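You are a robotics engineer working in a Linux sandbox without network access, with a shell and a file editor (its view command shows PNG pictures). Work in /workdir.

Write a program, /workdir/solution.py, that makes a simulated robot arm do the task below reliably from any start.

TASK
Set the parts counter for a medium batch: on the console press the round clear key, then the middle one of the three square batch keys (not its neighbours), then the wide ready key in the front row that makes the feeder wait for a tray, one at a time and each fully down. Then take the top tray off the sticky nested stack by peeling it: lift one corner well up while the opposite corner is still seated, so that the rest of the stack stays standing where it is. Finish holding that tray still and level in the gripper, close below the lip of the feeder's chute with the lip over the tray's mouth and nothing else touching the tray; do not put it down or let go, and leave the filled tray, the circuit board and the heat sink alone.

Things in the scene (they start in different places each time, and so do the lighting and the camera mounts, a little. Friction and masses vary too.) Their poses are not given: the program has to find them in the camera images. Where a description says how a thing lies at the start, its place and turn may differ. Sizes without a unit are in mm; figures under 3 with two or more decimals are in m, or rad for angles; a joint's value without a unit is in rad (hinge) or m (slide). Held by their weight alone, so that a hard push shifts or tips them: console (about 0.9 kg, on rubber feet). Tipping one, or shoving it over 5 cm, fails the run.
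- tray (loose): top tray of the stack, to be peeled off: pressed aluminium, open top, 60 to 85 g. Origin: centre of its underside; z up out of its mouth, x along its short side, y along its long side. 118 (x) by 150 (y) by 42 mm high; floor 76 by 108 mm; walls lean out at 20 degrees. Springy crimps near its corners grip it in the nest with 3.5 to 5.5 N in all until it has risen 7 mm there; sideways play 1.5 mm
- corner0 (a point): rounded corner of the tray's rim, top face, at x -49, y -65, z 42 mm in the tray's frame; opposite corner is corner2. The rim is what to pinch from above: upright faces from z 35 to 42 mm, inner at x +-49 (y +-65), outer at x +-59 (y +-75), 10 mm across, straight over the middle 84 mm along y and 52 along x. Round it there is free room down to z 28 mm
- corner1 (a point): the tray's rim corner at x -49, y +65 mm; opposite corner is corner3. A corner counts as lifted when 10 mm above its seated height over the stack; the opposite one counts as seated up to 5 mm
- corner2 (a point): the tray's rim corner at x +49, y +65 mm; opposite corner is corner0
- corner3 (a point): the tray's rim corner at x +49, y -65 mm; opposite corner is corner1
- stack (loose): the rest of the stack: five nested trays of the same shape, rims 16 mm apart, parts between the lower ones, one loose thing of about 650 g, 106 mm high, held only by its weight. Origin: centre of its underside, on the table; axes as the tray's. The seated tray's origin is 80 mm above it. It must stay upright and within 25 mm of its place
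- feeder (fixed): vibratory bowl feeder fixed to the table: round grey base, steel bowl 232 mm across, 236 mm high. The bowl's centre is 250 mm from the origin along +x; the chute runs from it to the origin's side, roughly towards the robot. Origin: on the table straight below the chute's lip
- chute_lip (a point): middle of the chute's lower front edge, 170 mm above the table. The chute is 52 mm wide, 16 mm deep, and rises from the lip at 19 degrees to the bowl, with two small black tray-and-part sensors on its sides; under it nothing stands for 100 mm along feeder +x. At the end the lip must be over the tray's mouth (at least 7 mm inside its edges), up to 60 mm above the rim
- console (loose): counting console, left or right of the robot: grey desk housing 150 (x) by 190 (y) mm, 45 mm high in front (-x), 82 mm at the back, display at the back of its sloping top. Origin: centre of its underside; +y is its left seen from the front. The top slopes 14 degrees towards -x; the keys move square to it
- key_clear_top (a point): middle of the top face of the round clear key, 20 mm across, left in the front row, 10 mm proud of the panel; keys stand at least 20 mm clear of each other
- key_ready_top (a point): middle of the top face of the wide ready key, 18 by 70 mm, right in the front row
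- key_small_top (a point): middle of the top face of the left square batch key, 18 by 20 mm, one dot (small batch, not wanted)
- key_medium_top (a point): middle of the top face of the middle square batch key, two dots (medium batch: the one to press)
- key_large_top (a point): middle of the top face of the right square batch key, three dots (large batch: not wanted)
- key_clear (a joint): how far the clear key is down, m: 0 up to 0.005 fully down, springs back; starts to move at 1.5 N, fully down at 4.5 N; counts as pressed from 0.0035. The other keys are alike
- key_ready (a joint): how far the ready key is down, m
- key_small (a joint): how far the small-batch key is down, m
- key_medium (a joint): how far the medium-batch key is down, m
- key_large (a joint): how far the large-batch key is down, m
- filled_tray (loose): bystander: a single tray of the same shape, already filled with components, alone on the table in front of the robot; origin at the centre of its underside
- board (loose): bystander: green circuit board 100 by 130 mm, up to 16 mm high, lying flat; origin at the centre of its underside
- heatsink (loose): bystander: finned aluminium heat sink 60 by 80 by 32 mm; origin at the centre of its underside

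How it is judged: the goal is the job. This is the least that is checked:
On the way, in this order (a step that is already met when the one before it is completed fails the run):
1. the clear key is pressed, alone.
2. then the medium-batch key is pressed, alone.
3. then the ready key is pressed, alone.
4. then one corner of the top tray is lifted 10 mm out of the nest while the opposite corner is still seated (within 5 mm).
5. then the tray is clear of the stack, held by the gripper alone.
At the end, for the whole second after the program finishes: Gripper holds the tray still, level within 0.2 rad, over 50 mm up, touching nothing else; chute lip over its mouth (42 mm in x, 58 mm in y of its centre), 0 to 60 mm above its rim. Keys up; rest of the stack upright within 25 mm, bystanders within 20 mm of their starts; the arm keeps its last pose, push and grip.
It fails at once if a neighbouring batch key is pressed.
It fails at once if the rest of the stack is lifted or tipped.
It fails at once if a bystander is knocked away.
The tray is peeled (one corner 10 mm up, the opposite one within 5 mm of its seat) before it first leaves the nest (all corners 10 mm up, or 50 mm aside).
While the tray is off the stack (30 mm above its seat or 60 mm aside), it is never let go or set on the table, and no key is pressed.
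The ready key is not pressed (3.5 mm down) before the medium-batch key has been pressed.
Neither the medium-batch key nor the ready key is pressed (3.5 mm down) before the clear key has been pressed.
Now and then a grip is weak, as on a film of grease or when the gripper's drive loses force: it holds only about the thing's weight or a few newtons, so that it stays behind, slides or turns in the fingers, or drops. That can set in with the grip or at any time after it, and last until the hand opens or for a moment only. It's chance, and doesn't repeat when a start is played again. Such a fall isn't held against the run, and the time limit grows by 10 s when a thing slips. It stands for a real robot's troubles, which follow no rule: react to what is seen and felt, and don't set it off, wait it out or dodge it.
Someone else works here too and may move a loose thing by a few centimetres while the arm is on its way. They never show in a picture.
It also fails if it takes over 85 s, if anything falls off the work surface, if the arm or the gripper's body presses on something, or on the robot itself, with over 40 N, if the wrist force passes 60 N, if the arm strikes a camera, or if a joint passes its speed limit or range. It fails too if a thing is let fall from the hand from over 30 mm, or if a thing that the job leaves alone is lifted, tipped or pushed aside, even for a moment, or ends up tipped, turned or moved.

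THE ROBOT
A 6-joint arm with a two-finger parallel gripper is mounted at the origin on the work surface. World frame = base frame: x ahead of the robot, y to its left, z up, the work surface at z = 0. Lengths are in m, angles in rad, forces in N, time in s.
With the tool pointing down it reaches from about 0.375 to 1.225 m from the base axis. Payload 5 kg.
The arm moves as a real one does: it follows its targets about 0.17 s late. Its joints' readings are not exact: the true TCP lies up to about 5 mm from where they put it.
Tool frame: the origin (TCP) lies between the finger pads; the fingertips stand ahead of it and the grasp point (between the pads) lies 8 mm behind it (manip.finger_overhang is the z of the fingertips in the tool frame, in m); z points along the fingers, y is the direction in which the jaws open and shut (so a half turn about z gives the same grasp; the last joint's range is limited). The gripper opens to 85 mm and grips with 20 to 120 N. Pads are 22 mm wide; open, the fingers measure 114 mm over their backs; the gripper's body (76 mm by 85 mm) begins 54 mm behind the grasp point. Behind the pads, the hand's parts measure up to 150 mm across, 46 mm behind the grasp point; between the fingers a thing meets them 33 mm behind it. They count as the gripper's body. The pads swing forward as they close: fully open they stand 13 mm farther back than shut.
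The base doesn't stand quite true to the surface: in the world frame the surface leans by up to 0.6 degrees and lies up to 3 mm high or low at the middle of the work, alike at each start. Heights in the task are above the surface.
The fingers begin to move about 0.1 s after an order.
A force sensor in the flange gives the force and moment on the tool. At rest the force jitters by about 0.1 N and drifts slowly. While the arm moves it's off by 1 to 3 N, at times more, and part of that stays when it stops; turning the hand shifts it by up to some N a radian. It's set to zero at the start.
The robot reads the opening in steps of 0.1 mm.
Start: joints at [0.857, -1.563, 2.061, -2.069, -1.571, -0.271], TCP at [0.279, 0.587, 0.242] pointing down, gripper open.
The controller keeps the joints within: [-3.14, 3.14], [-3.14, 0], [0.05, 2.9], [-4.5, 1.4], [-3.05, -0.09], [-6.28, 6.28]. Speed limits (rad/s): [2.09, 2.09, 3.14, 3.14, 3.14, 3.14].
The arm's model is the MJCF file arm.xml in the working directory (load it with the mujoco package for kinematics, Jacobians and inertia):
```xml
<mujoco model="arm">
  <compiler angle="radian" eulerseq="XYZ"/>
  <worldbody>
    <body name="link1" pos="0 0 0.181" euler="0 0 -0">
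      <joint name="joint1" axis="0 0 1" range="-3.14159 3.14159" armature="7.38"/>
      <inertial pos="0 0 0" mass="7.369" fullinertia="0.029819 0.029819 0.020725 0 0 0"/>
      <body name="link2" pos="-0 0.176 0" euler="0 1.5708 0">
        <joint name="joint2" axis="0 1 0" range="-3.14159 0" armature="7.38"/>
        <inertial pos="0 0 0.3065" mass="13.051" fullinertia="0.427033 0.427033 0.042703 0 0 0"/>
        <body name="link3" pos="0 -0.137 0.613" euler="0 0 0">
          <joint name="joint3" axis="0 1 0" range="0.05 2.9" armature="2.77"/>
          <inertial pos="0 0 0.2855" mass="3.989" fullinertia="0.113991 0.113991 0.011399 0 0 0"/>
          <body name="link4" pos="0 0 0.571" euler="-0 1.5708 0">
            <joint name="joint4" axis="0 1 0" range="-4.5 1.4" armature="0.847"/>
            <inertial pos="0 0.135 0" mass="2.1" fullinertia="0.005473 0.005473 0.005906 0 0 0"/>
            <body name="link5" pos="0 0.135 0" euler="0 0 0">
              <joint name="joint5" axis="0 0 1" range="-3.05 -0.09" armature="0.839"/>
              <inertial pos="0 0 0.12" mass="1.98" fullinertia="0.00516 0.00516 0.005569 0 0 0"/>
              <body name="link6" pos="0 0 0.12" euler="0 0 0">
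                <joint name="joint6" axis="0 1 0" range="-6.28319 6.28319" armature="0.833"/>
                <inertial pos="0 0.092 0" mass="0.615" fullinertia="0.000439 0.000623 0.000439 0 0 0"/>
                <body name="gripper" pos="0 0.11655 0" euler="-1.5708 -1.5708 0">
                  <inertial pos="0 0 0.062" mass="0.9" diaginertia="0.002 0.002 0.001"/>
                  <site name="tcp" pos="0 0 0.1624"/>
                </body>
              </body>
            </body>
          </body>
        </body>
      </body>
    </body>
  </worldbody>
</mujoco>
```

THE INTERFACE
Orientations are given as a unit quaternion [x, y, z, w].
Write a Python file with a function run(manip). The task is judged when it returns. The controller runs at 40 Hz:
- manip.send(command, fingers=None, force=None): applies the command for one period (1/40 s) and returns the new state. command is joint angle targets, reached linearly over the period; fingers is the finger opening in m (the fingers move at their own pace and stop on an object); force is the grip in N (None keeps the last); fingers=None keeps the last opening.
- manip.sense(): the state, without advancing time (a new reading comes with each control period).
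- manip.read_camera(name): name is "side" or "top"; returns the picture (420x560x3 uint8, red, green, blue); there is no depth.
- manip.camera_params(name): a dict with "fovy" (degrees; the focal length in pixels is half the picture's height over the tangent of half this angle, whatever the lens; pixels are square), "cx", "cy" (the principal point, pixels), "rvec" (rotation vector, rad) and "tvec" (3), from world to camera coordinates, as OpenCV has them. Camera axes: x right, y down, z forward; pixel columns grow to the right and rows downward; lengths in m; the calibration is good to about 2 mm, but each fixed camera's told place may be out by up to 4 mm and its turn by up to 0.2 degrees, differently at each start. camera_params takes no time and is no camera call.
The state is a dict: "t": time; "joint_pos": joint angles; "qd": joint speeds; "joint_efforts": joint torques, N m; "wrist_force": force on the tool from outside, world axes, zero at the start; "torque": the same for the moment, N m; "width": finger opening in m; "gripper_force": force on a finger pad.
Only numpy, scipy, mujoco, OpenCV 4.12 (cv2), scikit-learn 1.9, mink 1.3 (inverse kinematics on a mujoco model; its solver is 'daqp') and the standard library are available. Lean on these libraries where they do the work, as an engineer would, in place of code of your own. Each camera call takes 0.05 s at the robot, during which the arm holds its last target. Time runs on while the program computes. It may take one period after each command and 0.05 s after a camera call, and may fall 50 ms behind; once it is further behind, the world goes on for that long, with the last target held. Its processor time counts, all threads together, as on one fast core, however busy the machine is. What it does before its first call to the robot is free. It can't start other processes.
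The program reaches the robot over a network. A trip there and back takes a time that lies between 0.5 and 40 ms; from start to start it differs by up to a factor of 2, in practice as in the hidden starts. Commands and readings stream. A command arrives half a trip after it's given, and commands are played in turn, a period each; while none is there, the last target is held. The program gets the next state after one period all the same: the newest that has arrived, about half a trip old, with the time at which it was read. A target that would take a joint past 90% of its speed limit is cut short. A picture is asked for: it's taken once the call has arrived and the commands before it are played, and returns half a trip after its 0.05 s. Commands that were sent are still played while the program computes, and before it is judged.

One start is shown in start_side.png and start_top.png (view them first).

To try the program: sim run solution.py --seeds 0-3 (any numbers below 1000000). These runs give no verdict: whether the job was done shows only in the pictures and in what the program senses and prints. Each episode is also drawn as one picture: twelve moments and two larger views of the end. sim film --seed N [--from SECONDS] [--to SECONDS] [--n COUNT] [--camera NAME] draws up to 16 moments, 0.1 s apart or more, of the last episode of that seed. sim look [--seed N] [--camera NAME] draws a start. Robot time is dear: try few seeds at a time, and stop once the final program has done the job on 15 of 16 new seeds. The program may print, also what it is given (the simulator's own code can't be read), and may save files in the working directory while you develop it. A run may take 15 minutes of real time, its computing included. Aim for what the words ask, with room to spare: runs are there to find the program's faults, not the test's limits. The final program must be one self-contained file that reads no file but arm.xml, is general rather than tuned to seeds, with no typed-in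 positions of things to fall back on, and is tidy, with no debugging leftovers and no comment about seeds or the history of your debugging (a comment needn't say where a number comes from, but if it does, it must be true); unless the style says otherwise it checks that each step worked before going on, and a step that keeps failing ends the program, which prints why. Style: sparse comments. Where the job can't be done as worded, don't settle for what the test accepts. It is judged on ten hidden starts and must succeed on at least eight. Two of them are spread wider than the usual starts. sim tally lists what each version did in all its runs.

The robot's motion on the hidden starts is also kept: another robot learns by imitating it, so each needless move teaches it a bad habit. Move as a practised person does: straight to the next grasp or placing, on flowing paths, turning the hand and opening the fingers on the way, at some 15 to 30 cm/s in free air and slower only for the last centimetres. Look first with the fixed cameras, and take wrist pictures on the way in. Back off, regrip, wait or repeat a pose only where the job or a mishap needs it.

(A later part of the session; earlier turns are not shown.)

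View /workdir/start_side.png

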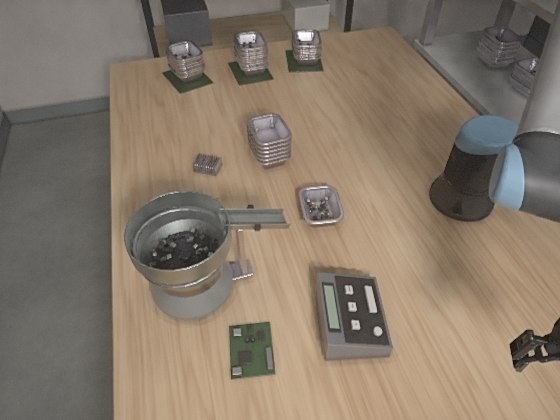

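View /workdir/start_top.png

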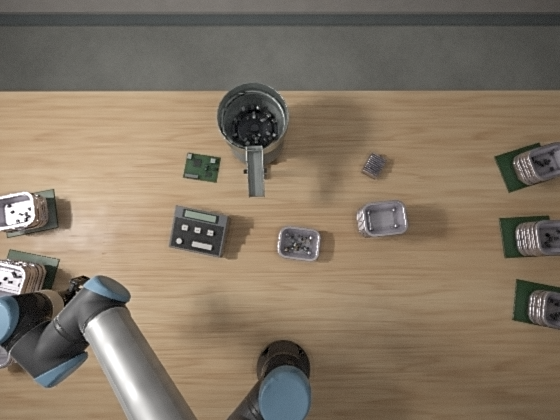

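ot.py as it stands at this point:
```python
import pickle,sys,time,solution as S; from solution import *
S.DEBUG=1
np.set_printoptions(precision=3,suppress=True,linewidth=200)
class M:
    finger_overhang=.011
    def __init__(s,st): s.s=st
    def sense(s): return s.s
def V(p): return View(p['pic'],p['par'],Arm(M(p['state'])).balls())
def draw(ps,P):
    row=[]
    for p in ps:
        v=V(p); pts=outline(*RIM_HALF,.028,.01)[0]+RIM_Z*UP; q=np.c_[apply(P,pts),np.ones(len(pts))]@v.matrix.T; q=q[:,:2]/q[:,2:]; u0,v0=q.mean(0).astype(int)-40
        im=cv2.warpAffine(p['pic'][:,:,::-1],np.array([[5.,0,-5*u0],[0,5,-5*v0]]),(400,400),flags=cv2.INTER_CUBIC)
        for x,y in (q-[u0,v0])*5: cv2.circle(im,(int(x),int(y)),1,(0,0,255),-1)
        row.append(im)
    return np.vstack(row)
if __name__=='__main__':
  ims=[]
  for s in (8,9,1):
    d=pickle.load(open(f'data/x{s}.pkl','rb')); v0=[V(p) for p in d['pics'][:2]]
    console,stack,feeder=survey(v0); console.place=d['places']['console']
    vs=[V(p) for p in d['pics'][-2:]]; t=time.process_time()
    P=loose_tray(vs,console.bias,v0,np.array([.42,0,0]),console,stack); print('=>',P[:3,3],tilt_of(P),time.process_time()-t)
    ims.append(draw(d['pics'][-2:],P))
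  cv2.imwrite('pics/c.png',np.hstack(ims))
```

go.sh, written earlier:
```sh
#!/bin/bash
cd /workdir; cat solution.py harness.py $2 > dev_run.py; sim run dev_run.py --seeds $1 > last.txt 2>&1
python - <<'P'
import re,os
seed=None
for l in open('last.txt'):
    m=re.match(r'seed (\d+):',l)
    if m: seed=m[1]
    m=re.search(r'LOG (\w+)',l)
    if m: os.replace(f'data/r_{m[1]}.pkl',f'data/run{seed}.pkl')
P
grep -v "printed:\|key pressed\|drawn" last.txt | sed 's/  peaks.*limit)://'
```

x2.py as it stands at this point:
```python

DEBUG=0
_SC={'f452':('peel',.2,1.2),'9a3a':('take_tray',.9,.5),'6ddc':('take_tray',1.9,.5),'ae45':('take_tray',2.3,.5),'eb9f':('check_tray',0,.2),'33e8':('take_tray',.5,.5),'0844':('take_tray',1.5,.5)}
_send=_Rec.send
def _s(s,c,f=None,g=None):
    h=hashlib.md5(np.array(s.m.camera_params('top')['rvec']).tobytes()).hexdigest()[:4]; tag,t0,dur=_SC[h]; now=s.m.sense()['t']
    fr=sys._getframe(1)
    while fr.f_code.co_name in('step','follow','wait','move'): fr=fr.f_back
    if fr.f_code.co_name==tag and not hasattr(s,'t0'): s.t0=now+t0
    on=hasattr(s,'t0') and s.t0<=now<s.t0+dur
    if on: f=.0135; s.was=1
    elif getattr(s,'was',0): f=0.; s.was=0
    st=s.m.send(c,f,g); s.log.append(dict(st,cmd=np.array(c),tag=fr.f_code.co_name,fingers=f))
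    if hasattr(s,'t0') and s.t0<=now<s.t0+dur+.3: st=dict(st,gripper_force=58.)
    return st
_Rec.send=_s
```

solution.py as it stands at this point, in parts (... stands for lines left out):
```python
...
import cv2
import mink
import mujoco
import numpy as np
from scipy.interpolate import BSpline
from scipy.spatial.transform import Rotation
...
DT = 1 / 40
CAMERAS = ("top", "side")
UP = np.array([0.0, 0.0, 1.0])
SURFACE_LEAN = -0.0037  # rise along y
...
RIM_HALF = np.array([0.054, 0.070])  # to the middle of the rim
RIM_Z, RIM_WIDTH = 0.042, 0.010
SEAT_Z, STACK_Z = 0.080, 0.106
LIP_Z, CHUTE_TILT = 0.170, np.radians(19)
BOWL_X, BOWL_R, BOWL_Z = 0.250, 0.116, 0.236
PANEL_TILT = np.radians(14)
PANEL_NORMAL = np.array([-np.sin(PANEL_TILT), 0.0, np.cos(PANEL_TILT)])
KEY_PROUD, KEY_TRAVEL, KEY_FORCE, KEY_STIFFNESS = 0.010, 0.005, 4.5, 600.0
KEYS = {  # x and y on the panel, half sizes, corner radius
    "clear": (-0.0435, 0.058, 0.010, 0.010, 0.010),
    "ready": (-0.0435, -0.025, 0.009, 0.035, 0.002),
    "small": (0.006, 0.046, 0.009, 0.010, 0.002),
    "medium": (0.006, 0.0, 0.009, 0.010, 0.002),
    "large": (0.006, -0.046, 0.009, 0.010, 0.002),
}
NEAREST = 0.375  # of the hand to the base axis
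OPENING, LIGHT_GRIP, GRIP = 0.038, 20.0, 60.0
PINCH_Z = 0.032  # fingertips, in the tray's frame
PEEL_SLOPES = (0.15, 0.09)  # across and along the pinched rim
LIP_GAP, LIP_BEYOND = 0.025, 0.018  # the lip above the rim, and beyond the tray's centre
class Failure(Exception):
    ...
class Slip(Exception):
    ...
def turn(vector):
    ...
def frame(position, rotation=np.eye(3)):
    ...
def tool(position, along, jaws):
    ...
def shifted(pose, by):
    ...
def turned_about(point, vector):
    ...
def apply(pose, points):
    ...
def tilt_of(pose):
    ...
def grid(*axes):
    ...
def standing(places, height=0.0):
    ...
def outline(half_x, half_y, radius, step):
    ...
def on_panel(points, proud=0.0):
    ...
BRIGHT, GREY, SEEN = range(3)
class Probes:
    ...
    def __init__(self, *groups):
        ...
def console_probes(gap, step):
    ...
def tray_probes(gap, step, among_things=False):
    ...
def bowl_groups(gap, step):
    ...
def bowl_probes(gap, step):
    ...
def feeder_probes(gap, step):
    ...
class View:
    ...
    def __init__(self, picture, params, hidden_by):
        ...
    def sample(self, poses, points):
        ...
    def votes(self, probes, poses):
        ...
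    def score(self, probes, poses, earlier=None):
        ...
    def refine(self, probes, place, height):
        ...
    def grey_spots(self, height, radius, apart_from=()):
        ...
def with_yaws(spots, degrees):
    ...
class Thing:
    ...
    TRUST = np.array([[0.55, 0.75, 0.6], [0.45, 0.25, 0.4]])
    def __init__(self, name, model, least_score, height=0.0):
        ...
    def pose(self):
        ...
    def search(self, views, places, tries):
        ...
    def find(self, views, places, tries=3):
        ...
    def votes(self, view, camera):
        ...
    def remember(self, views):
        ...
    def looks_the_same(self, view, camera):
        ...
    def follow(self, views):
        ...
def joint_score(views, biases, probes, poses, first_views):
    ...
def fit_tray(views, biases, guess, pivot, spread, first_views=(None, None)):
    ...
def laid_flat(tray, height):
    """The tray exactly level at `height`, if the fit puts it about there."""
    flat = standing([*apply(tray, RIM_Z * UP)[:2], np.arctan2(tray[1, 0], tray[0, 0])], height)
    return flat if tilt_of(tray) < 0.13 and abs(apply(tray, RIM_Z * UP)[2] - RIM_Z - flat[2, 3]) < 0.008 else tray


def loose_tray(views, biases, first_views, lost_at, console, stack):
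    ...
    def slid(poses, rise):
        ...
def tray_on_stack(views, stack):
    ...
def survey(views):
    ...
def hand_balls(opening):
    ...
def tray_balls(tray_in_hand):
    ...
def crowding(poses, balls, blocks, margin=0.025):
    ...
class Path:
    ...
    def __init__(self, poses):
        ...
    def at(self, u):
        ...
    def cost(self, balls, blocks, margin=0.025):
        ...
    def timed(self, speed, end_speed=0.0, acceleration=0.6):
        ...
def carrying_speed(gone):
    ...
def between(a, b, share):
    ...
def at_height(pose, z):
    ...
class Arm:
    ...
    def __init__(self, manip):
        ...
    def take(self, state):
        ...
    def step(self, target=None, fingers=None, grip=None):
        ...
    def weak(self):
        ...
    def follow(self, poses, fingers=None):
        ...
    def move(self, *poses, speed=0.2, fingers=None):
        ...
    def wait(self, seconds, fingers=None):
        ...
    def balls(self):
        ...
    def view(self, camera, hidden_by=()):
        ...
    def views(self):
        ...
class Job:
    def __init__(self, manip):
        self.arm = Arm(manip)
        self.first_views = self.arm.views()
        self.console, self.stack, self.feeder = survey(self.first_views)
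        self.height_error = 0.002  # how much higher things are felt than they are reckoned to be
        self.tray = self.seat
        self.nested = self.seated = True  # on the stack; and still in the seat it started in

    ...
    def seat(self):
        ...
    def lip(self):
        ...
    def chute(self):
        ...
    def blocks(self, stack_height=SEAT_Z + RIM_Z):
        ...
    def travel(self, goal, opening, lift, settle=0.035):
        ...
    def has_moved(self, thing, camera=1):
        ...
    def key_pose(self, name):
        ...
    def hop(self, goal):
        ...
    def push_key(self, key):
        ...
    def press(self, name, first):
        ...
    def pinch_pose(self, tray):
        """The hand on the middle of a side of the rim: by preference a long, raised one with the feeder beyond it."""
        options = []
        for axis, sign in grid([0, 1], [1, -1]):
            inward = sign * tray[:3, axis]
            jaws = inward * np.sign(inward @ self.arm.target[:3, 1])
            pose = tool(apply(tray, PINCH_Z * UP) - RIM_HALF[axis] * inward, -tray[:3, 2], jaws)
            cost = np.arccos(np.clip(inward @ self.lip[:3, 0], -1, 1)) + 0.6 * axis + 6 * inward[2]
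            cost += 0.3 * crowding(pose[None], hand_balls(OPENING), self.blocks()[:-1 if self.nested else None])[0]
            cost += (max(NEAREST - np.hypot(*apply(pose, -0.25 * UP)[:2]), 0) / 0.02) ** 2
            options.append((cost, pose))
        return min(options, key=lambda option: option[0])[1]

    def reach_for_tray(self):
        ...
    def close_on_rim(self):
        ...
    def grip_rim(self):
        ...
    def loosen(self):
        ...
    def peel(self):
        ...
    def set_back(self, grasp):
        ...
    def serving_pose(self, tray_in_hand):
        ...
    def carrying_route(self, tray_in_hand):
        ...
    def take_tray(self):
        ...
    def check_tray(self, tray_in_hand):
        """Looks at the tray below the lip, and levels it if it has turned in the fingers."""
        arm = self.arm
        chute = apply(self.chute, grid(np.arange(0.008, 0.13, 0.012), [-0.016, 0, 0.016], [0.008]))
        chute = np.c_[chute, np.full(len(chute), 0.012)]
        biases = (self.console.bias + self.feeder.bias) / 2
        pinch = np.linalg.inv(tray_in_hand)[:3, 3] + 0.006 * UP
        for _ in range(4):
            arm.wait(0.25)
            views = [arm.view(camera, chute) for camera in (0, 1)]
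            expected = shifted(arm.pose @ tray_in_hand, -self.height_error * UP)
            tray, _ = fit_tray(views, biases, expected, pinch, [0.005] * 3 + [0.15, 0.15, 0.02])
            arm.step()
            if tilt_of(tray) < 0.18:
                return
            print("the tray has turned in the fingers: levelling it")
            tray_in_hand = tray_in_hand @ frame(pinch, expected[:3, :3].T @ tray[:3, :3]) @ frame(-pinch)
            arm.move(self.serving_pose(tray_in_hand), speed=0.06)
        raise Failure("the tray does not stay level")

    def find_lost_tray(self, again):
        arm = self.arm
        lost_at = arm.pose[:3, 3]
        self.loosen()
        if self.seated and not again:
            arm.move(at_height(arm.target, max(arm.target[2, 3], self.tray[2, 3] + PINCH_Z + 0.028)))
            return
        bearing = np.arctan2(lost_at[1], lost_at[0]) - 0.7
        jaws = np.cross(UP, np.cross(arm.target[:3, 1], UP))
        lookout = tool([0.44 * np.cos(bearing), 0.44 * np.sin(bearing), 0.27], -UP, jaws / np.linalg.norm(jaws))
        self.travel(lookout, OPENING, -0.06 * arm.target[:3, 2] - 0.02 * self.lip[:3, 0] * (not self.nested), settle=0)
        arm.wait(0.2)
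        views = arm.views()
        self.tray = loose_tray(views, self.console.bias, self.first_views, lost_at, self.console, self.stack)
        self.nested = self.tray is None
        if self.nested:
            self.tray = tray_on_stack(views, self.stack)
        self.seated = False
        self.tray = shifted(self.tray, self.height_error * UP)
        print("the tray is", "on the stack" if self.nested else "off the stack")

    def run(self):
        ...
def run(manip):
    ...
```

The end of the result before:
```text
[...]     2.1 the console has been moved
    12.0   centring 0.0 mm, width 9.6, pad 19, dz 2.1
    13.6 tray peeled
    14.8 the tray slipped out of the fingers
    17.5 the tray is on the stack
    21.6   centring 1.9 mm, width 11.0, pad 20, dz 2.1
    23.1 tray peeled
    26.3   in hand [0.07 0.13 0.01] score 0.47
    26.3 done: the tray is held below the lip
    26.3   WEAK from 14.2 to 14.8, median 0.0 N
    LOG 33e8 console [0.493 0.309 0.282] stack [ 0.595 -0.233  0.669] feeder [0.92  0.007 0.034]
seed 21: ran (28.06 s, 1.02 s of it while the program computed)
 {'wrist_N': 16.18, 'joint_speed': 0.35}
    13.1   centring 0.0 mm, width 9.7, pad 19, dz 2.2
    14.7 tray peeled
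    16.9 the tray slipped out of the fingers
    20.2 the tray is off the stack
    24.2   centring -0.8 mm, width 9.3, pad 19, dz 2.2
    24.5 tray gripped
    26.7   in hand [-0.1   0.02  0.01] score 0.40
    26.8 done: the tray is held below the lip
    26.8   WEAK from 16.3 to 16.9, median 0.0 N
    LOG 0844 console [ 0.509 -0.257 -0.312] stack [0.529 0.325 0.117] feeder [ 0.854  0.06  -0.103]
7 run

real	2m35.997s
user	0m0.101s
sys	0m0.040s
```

```bash
cd /workdir; cat > lk.py <<'E'
import pickle,sys,cv2,numpy as np
rows=[]
for s in sys.argv[1:]:
    d=pickle.load(open(f'data/run{s}.pkl','rb')); P=[p for p in d['pics'] if p['tag']=='find_lost_tray'][:2]+d['pics'][-1:]
    rows.append(np.hstack([cv2.resize(p['pic'][120:330,130:430,::-1],None,fx=2.1,fy=2.1,interpolation=cv2.INTER_CUBIC) for p in (P if len(P)==3 else P*3)]))
cv2.imwrite('pics/c.png',np.vstack(rows))
E
python lk.py 17 16 21 19; grep drawn last.txt
```

View /workdir/pics/c.png

```text
seed 12 drawn, picture: /workdir/pics/film_40_12.png
seed 13 drawn, picture: /workdir/pics/film_40_13.png
seed 15 drawn, picture: /workdir/pics/film_40_15.png
seed 16 drawn, picture: /workdir/pics/film_40_16.png
seed 17 drawn, picture: /workdir/pics/film_40_17.png
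seed 19 drawn, picture: /workdir/pics/film_40_19.png
seed 21 drawn, picture: /workdir/pics/film_40_21.png
```

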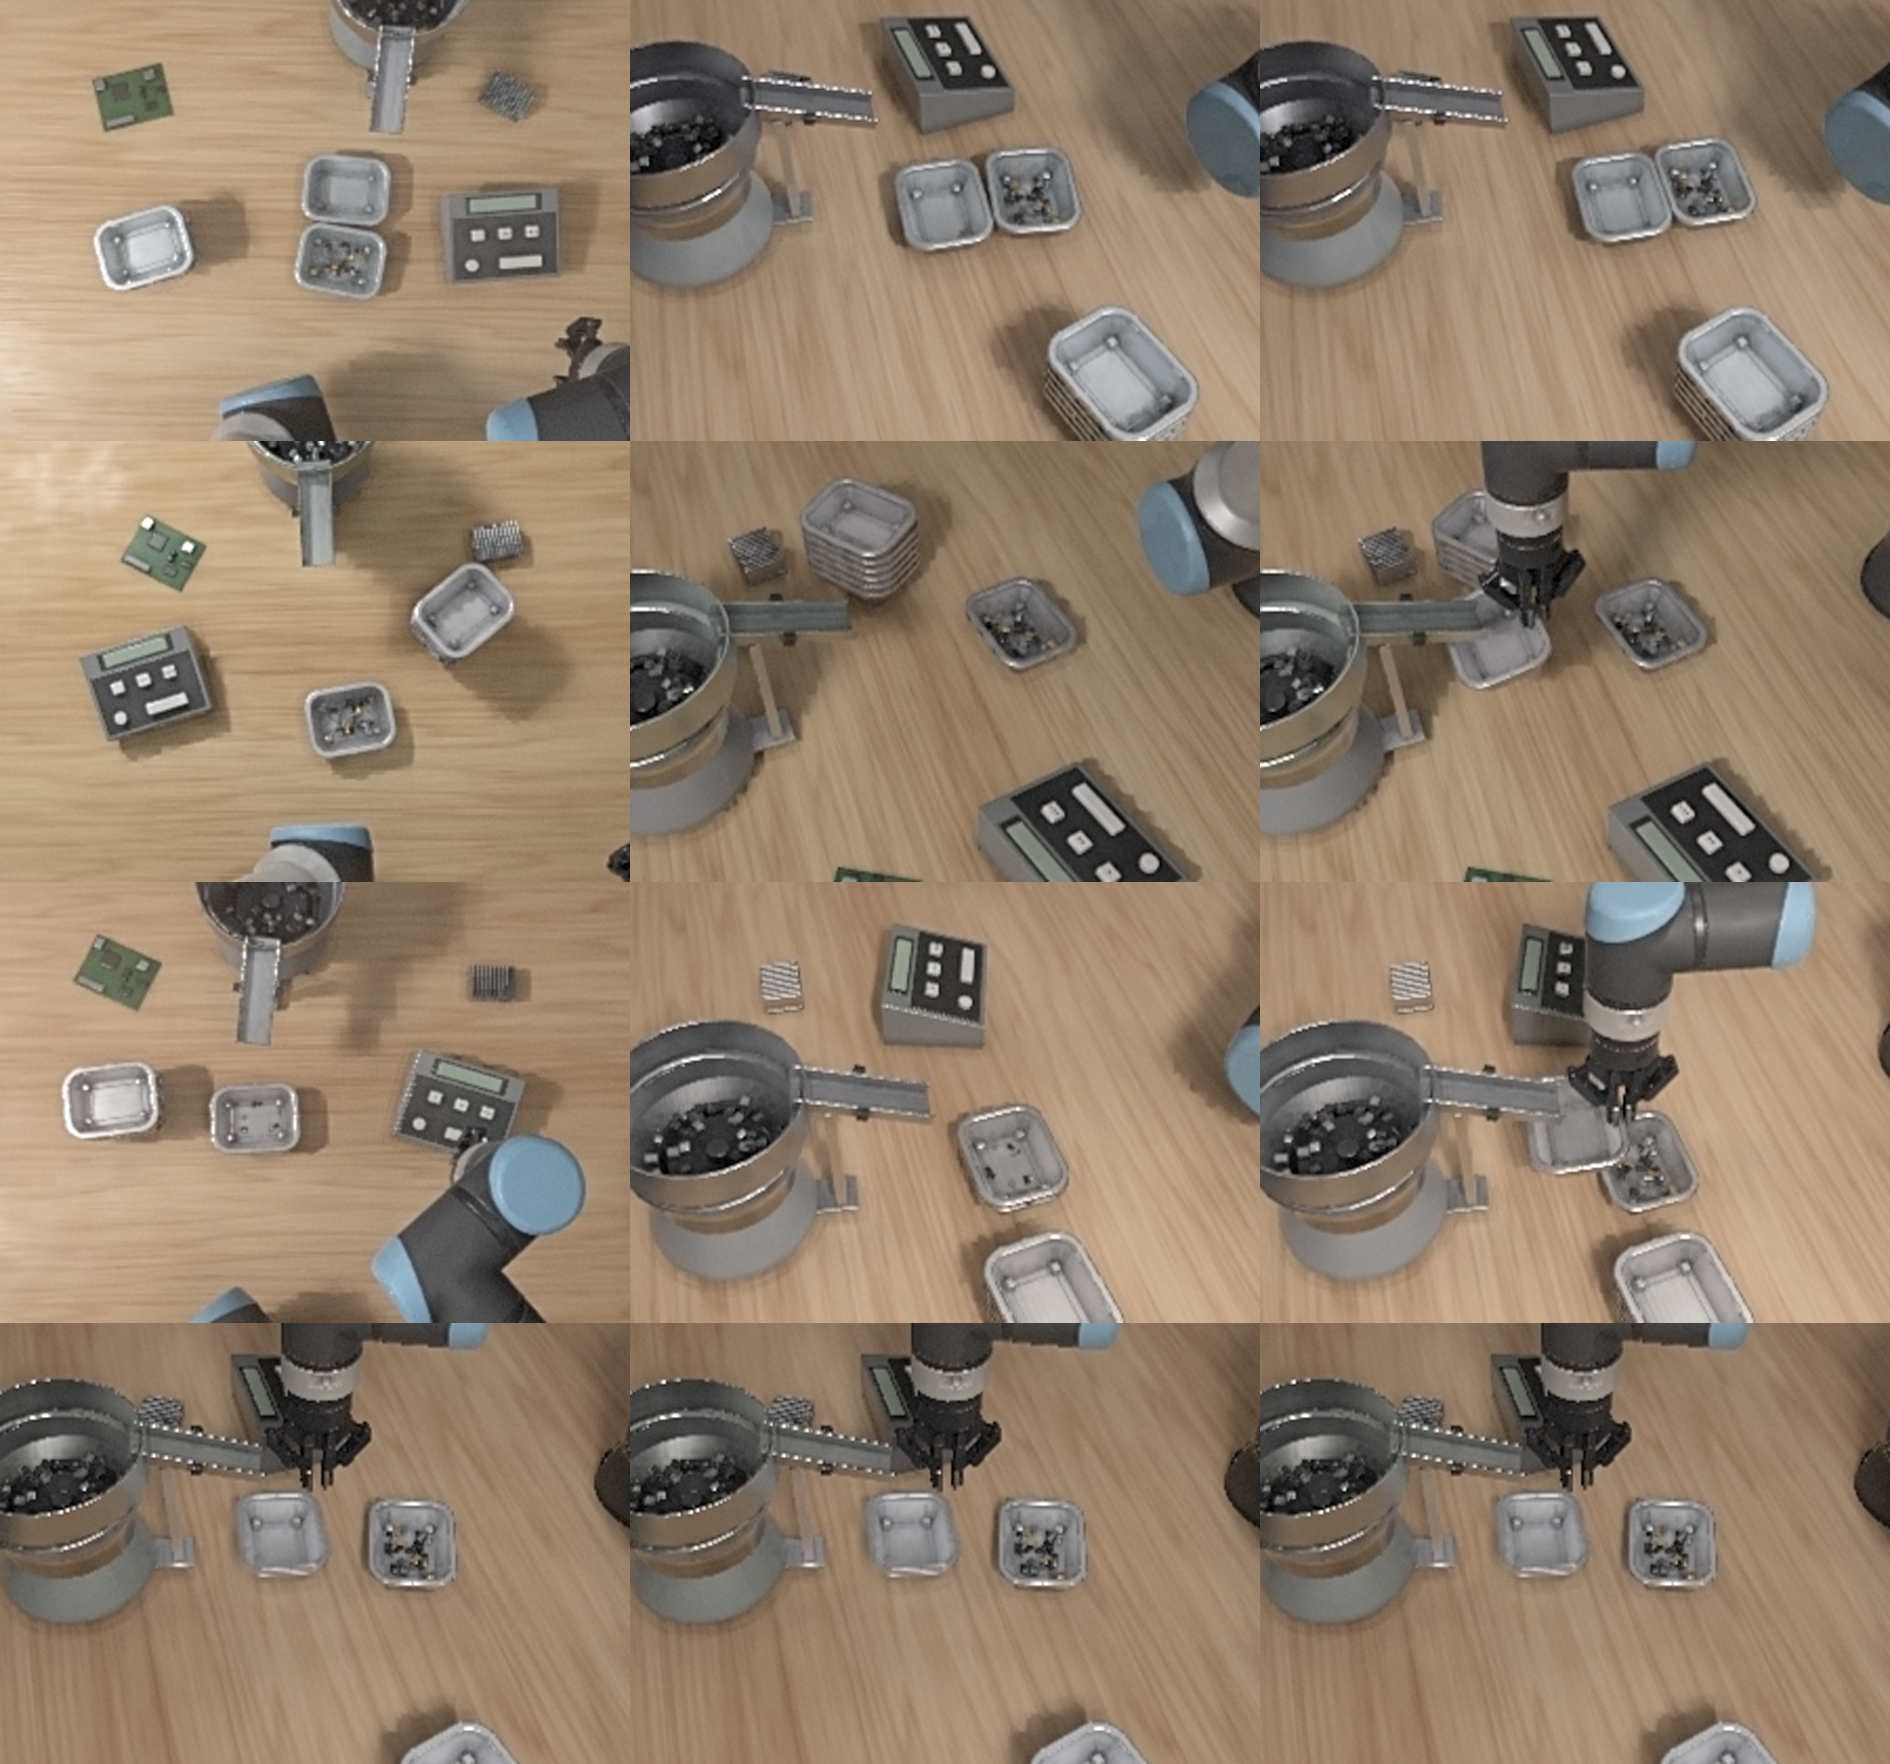

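```bash
cd /workdir; python - <<'E'
s=open('solution.py').read()
s=s.replace('''            options.append((cost, pose))''','''            if not self.nested:
                beside = grid([-0.012, 0, 0.012], np.sign(inward @ jaws) * np.array([-0.014, -0.022, -0.03]), [0.0])
                cost += 5 * np.mean(self.overview.sample(pose[None], beside)[0, :, GREY] > 0.5)
            options.append((cost, pose))''')
s=s.replace('''by preference a long, raised one with the feeder beyond it."""''','''by preference a long, raised, free one, facing the robot."""''')
s=s.replace("        views = arm.views()\n        self.tray = loose","        views = arm.views()\n        self.overview = views[0]\n        self.tray = loose")
s=s.replace("        self.first_views = self.arm.views()\n","        self.first_views = self.arm.views()\n        self.overview = self.first_views[0]\n")
s=s.replace("tilt_of(tray) < 0.13 and","tilt_of(tray) < 0.07 and").replace("- flat[2, 3]) < 0.008","- flat[2, 3]) < 0.005")
s=s.replace('''            arm.step()
            if tilt_of''','''            arm.step()
            if arm.pad_force < 1:
                raise Slip("the tray is no longer felt between the fingers")
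            if tilt_of''')
open('solution.py','w').write(s)
s=open('x2.py').read()
s=s.replace("s.t0+dur+.3: st","s.t0+dur+.3 and tag=='peel': st").replace("'f452':('peel',.2,1.2)","'f452':('take_tray',3.1,.3)").replace("'9a3a':('take_tray',.9,.5)","'9a3a':('take_tray',1.25,.4)")
open('x2.py','w').write(s)
E
time ./go.sh 17,19,16,12,15 x2.py;  python lk.py 19 16 12 15
```

View /workdir/pics/c.png

```text
seed 17: ran (32.13 s, 0.42 s of it while the program computed)
 {'wrist_N': 16.19, 'joint_speed': 0.43}
    13.6   centring 3.2 mm, width 9.7, pad 19, dz 2.4
    15.2 tray peeled
    18.2 the tray slipped out of the fingers
    21.0 the tray is off the stack
    25.4   centring 1.4 mm, width 11.6, pad 19, dz 2.4
    25.4 the pinch is too deep, on the sloping wall
    27.3   centring 0.0 mm, width 10.1, pad 19, dz 2.4
    27.6 tray gripped
    30.8   in hand [-0.06 -0.14 -0.  ] score 0.48
    30.8 done: the tray is held below the lip
    30.8   WEAK from 17.6 to 18.2, median 0.0 N
    LOG ae45 console [ 0.481 -0.3    0.091] stack [0.449 0.303 0.309] feeder [ 0.882 -0.102 -0.075]
seed 19: ran (29.62 s, 0.51 s of it while the program computed)
 {'wrist_N': 16.54, 'joint_speed': 0.41}
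    13.8   centring -1.1 mm, width 9.3, pad 19, dz 3.8
    15.3 tray peeled
    19.1   in hand [-0.05  0.2   0.  ] score 0.31
    19.1 the tray slipped out of the fingers
    21.9 the tray is off the stack
    25.7   centring 0.0 mm, width 9.2, pad 19, dz 3.8
    26.0 tray gripped
    28.3   in hand [-0.08  0.02 -0.01] score 0.44
    28.3 done: the tray is held below the lip
    28.3   WEAK from 18.8 to 19.1, median 0.0 N
    LOG eb9f console [ 0.493 -0.277  0.032] stack [0.481 0.411 0.268] feeder [ 0.846 -0.074 -0.17 ]
seed 16: ran (27.58 s, 0.43 s of it while the program computed)
 {'wrist_N': 17.85, 'joint_speed': 0.33}; upsets: ['console was moved 20 mm at 1.2 s']
    2.2 the console has been moved
    12.1   centring 0.0 mm, width 9.6, pad 19, dz 2.1
    13.7 tray peeled
    14.9 the tray slipped out of the fingers
    17.6 the tray is on the stack
    21.5   centring 0.0 mm, width 9.3, pad 19, dz 2.1
    23.1 tray peeled
    26.2   in hand [0.05 0.03 0.  ] score 0.46
    26.3 done: the tray is held below the lip
    26.3   WEAK from 14.3 to 14.9, median 0.0 N
    LOG 33e8 console [0.493 0.309 0.283] stack [ 0.595 -0.233  0.669] feeder [0.92  0.007 0.034]
seed 12: ran (27.58 s, 0.36 s of it while the program computed)
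 {'wrist_N': 15.26, 'joint_speed': 0.45}
    11.9   centring 0.0 mm, width 10.0, pad 19, dz 2.2
    13.5 tray peeled
    17.1 the tray slipped out of the fingers
    19.7 the tray is off the stack
    23.4   centring 0.0 mm, width 9.7, pad 19, dz 2.2
    23.7 tray gripped
    26.2   in hand [0.01 0.01 0.  ] score 0.49
    26.3 done: the tray is held below the lip
    26.3   WEAK from 16.7 to 17.1, median 0.0 N
    LOG f452 console [ 0.526  0.322 -0.308] stack [ 0.42  -0.398 -0.003] feeder [ 0.738  0.135 -0.064]
seed 15: ran (27.94 s, 0.41 s of it while the program computed)
 {'wrist_N': 16.75, 'joint_speed': 0.39}
    13.7   centring 2.9 mm, width 9.9, pad 19, dz 2.3
    15.3 tray peeled
    17.1 the tray slipped out of the fingers
    19.6 the tray is off the stack
    23.4   centring 0.0 mm, width 9.6, pad 19, dz 2.3
    23.7 tray gripped
    26.6   in hand [-0.06  0.02  0.01] score 0.45
    26.6 done: the tray is held below the lip
    26.6   WEAK from 16.6 to 17.1, median 0.0 N
    LOG 9a3a console [ 0.503 -0.317 -0.125] stack [0.437 0.297 0.151] feeder [ 0.835 -0.116 -0.202]
5 run

real	2m0.095s
user	0m0.106s
sys	0m0.031s
```

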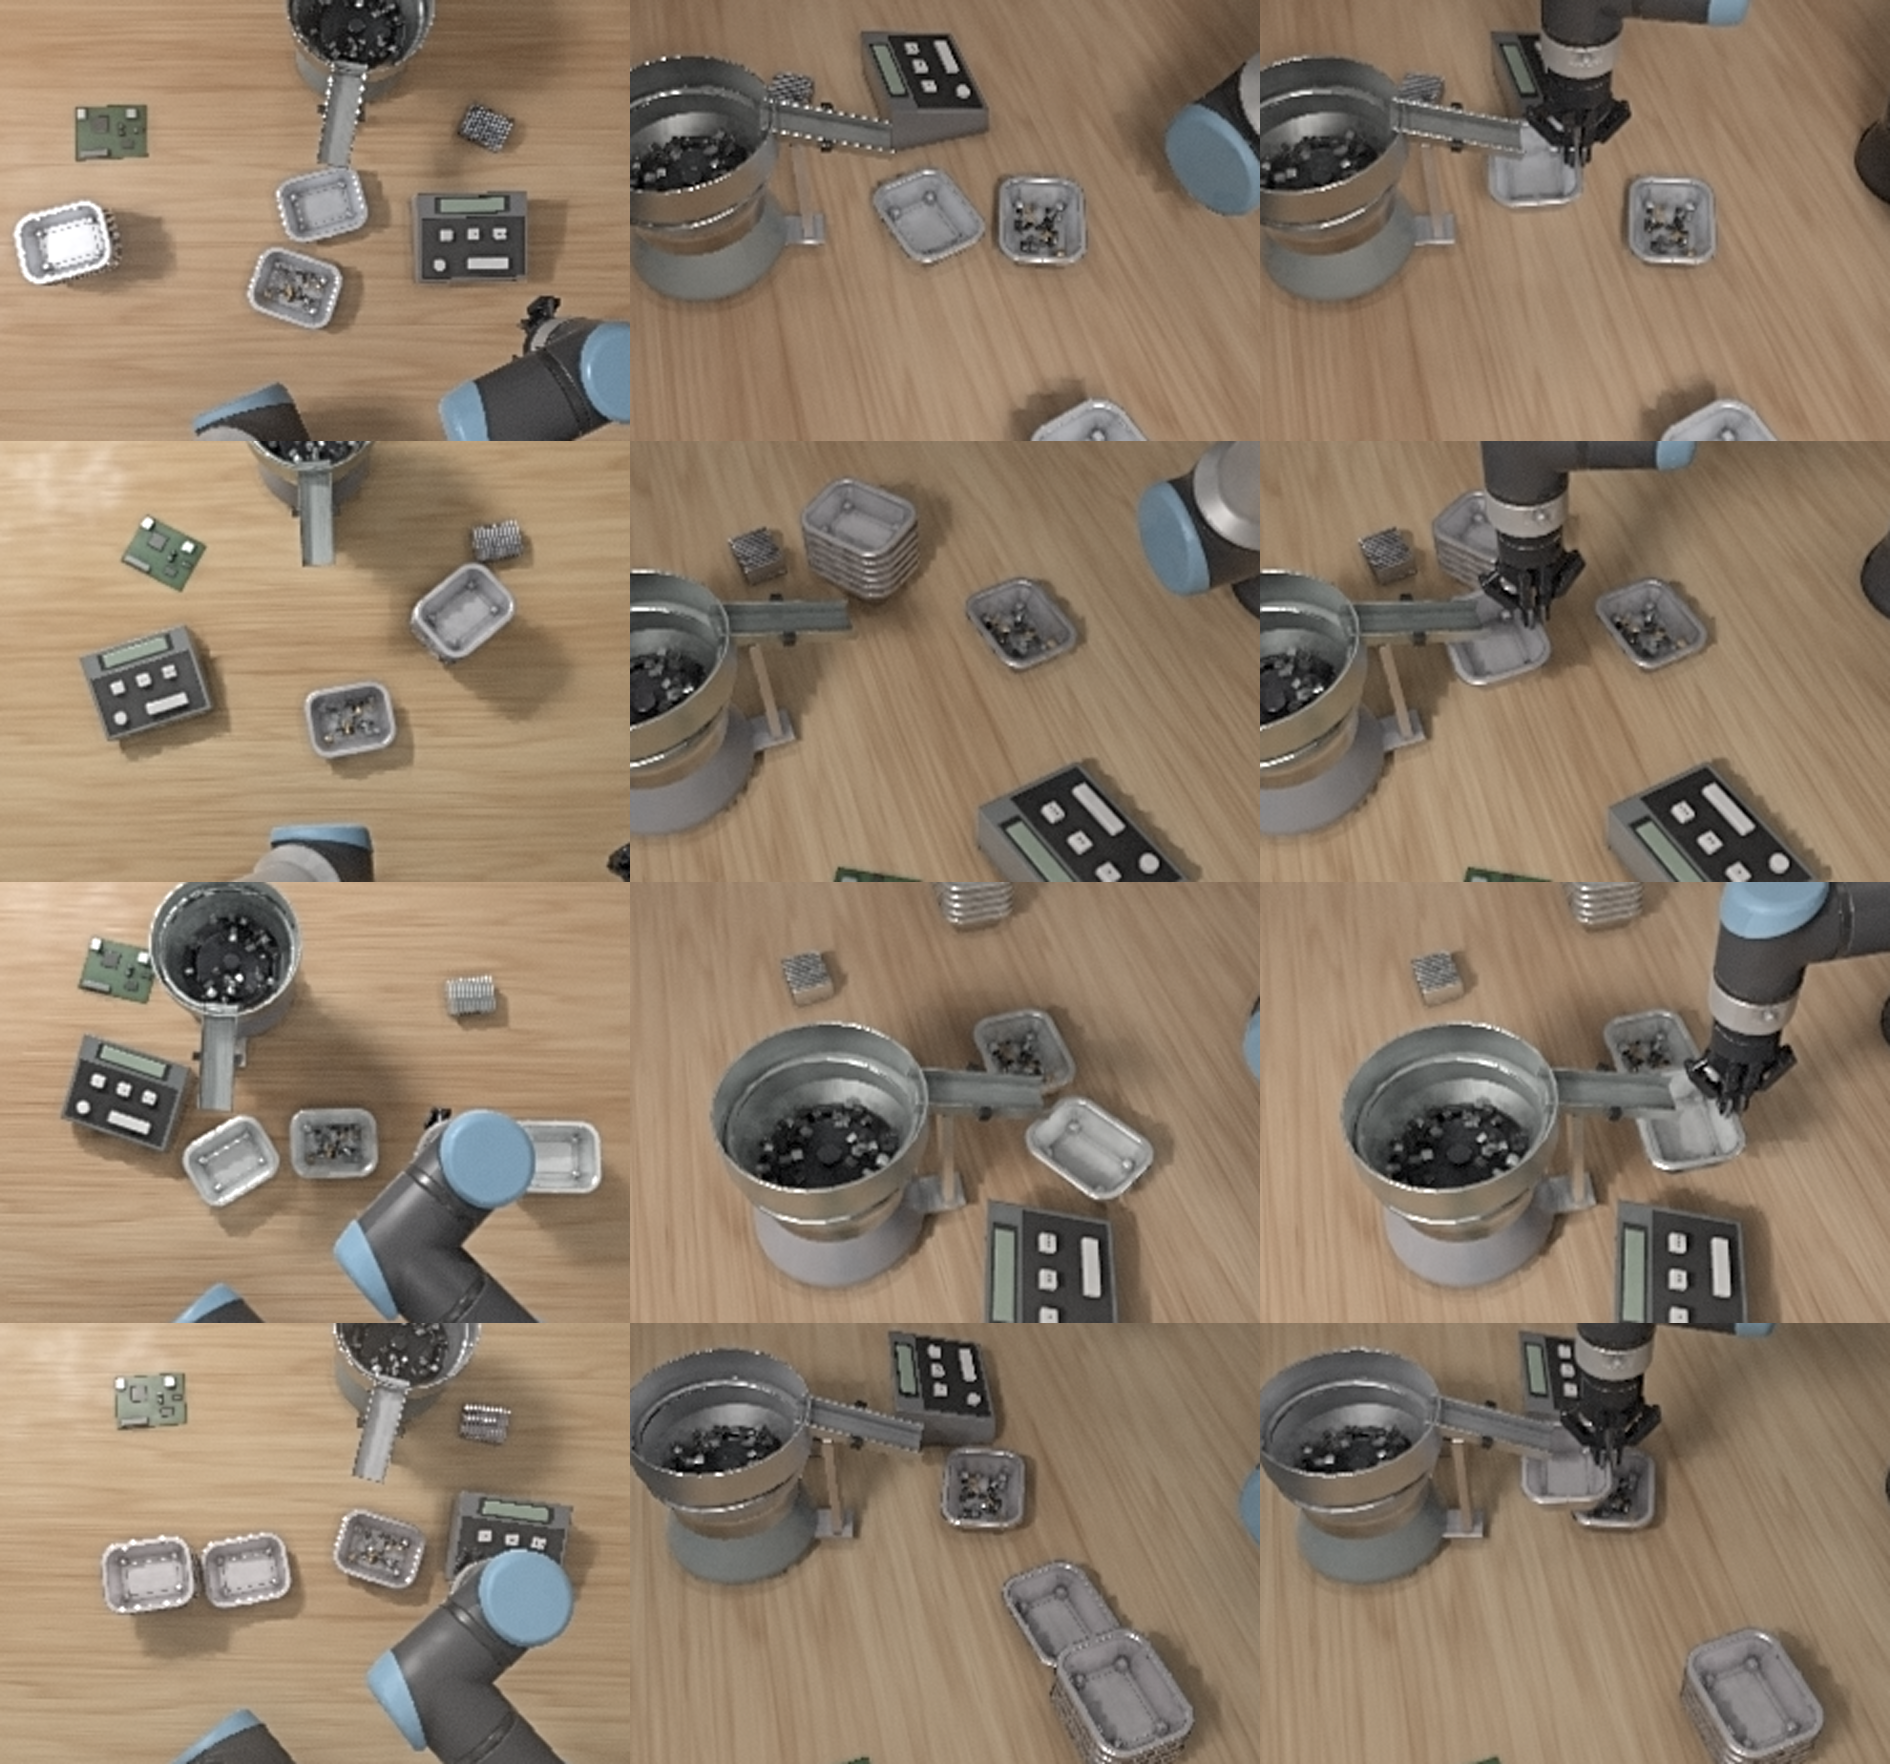

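```bash
cd /workdir; cat > st.py <<'E'
from ot import *
rows=[]
for s in (8,9,1):
    d=pickle.load(open(f'data/x{s}.pkl','rb')); P=[p for p in d['pics'] if p['cam']=='side' and p['tag'] in('_p','peel')]
    v=V(P[0]); T=standing(d['places']['stack']); q=v.matrix@[*apply(T,.06*UP),1]; u0,v0=(q[:2]/q[2]).astype(int)-50
    g=[cv2.cvtColor(p['pic'],cv2.COLOR_RGB2GRAY) for p in P]
    rim,out=outline(.059,.075,.03,.008); near=np.sum((apply(np.linalg.inv(T),v.eye)-rim)*out,1)>0
    pts=np.concatenate([rim[near]+z*UP for z in(.038,.054,.07)]); q=np.c_[apply(T,pts),np.ones(len(pts))]@v.matrix.T; q=(q[:,:2]/q[:,2:]).astype(np.float32)
    m=np.zeros_like(g[0]); cv2.fillConvexPoly(m,cv2.convexHull(q).astype(np.int32),0)
    for x,y in q: cv2.circle(m,(int(x),int(y)),4,255,-1)
    for k in range(1,len(g)):
        n,ok,_=cv2.calcOpticalFlowPyrLK(g[0],g[k],q,None,winSize=(9,9),maxLevel=0); f=(n-q)[ok[:,0]>0]; print(s,k,'px flow median',np.median(f,0),'p90',np.percentile(np.linalg.norm(f,axis=1),90).round(2))
    rows.append(np.hstack([cv2.resize(p['pic'][v0:v0+100,u0:u0+100,::-1],None,fx=4.5,fy=4.5,interpolation=cv2.INTER_CUBIC) for p in P]))
cv2.imwrite('pics/c.png',np.vstack(rows))
E
python st.py
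```

View /workdir/pics/c.png

```text
8 1 px flow median [ 0.097 -0.071] p90 0.65
8 2 px flow median [-0.262 -0.293] p90 2.08
8 3 px flow median [-0.372 -0.187] p90 2.47
9 1 px flow median [-0.031 -0.098] p90 1.1
9 2 px flow median [ 0.157 -0.19 ] p90 2.3
9 3 px flow median [ 0.119 -0.043] p90 5.33
1 1 px flow median [0.022 0.011] p90 0.26
1 2 px flow median [0.047 0.034] p90 0.34
1 3 px flow median [0.048 0.028] p90 0.37
```

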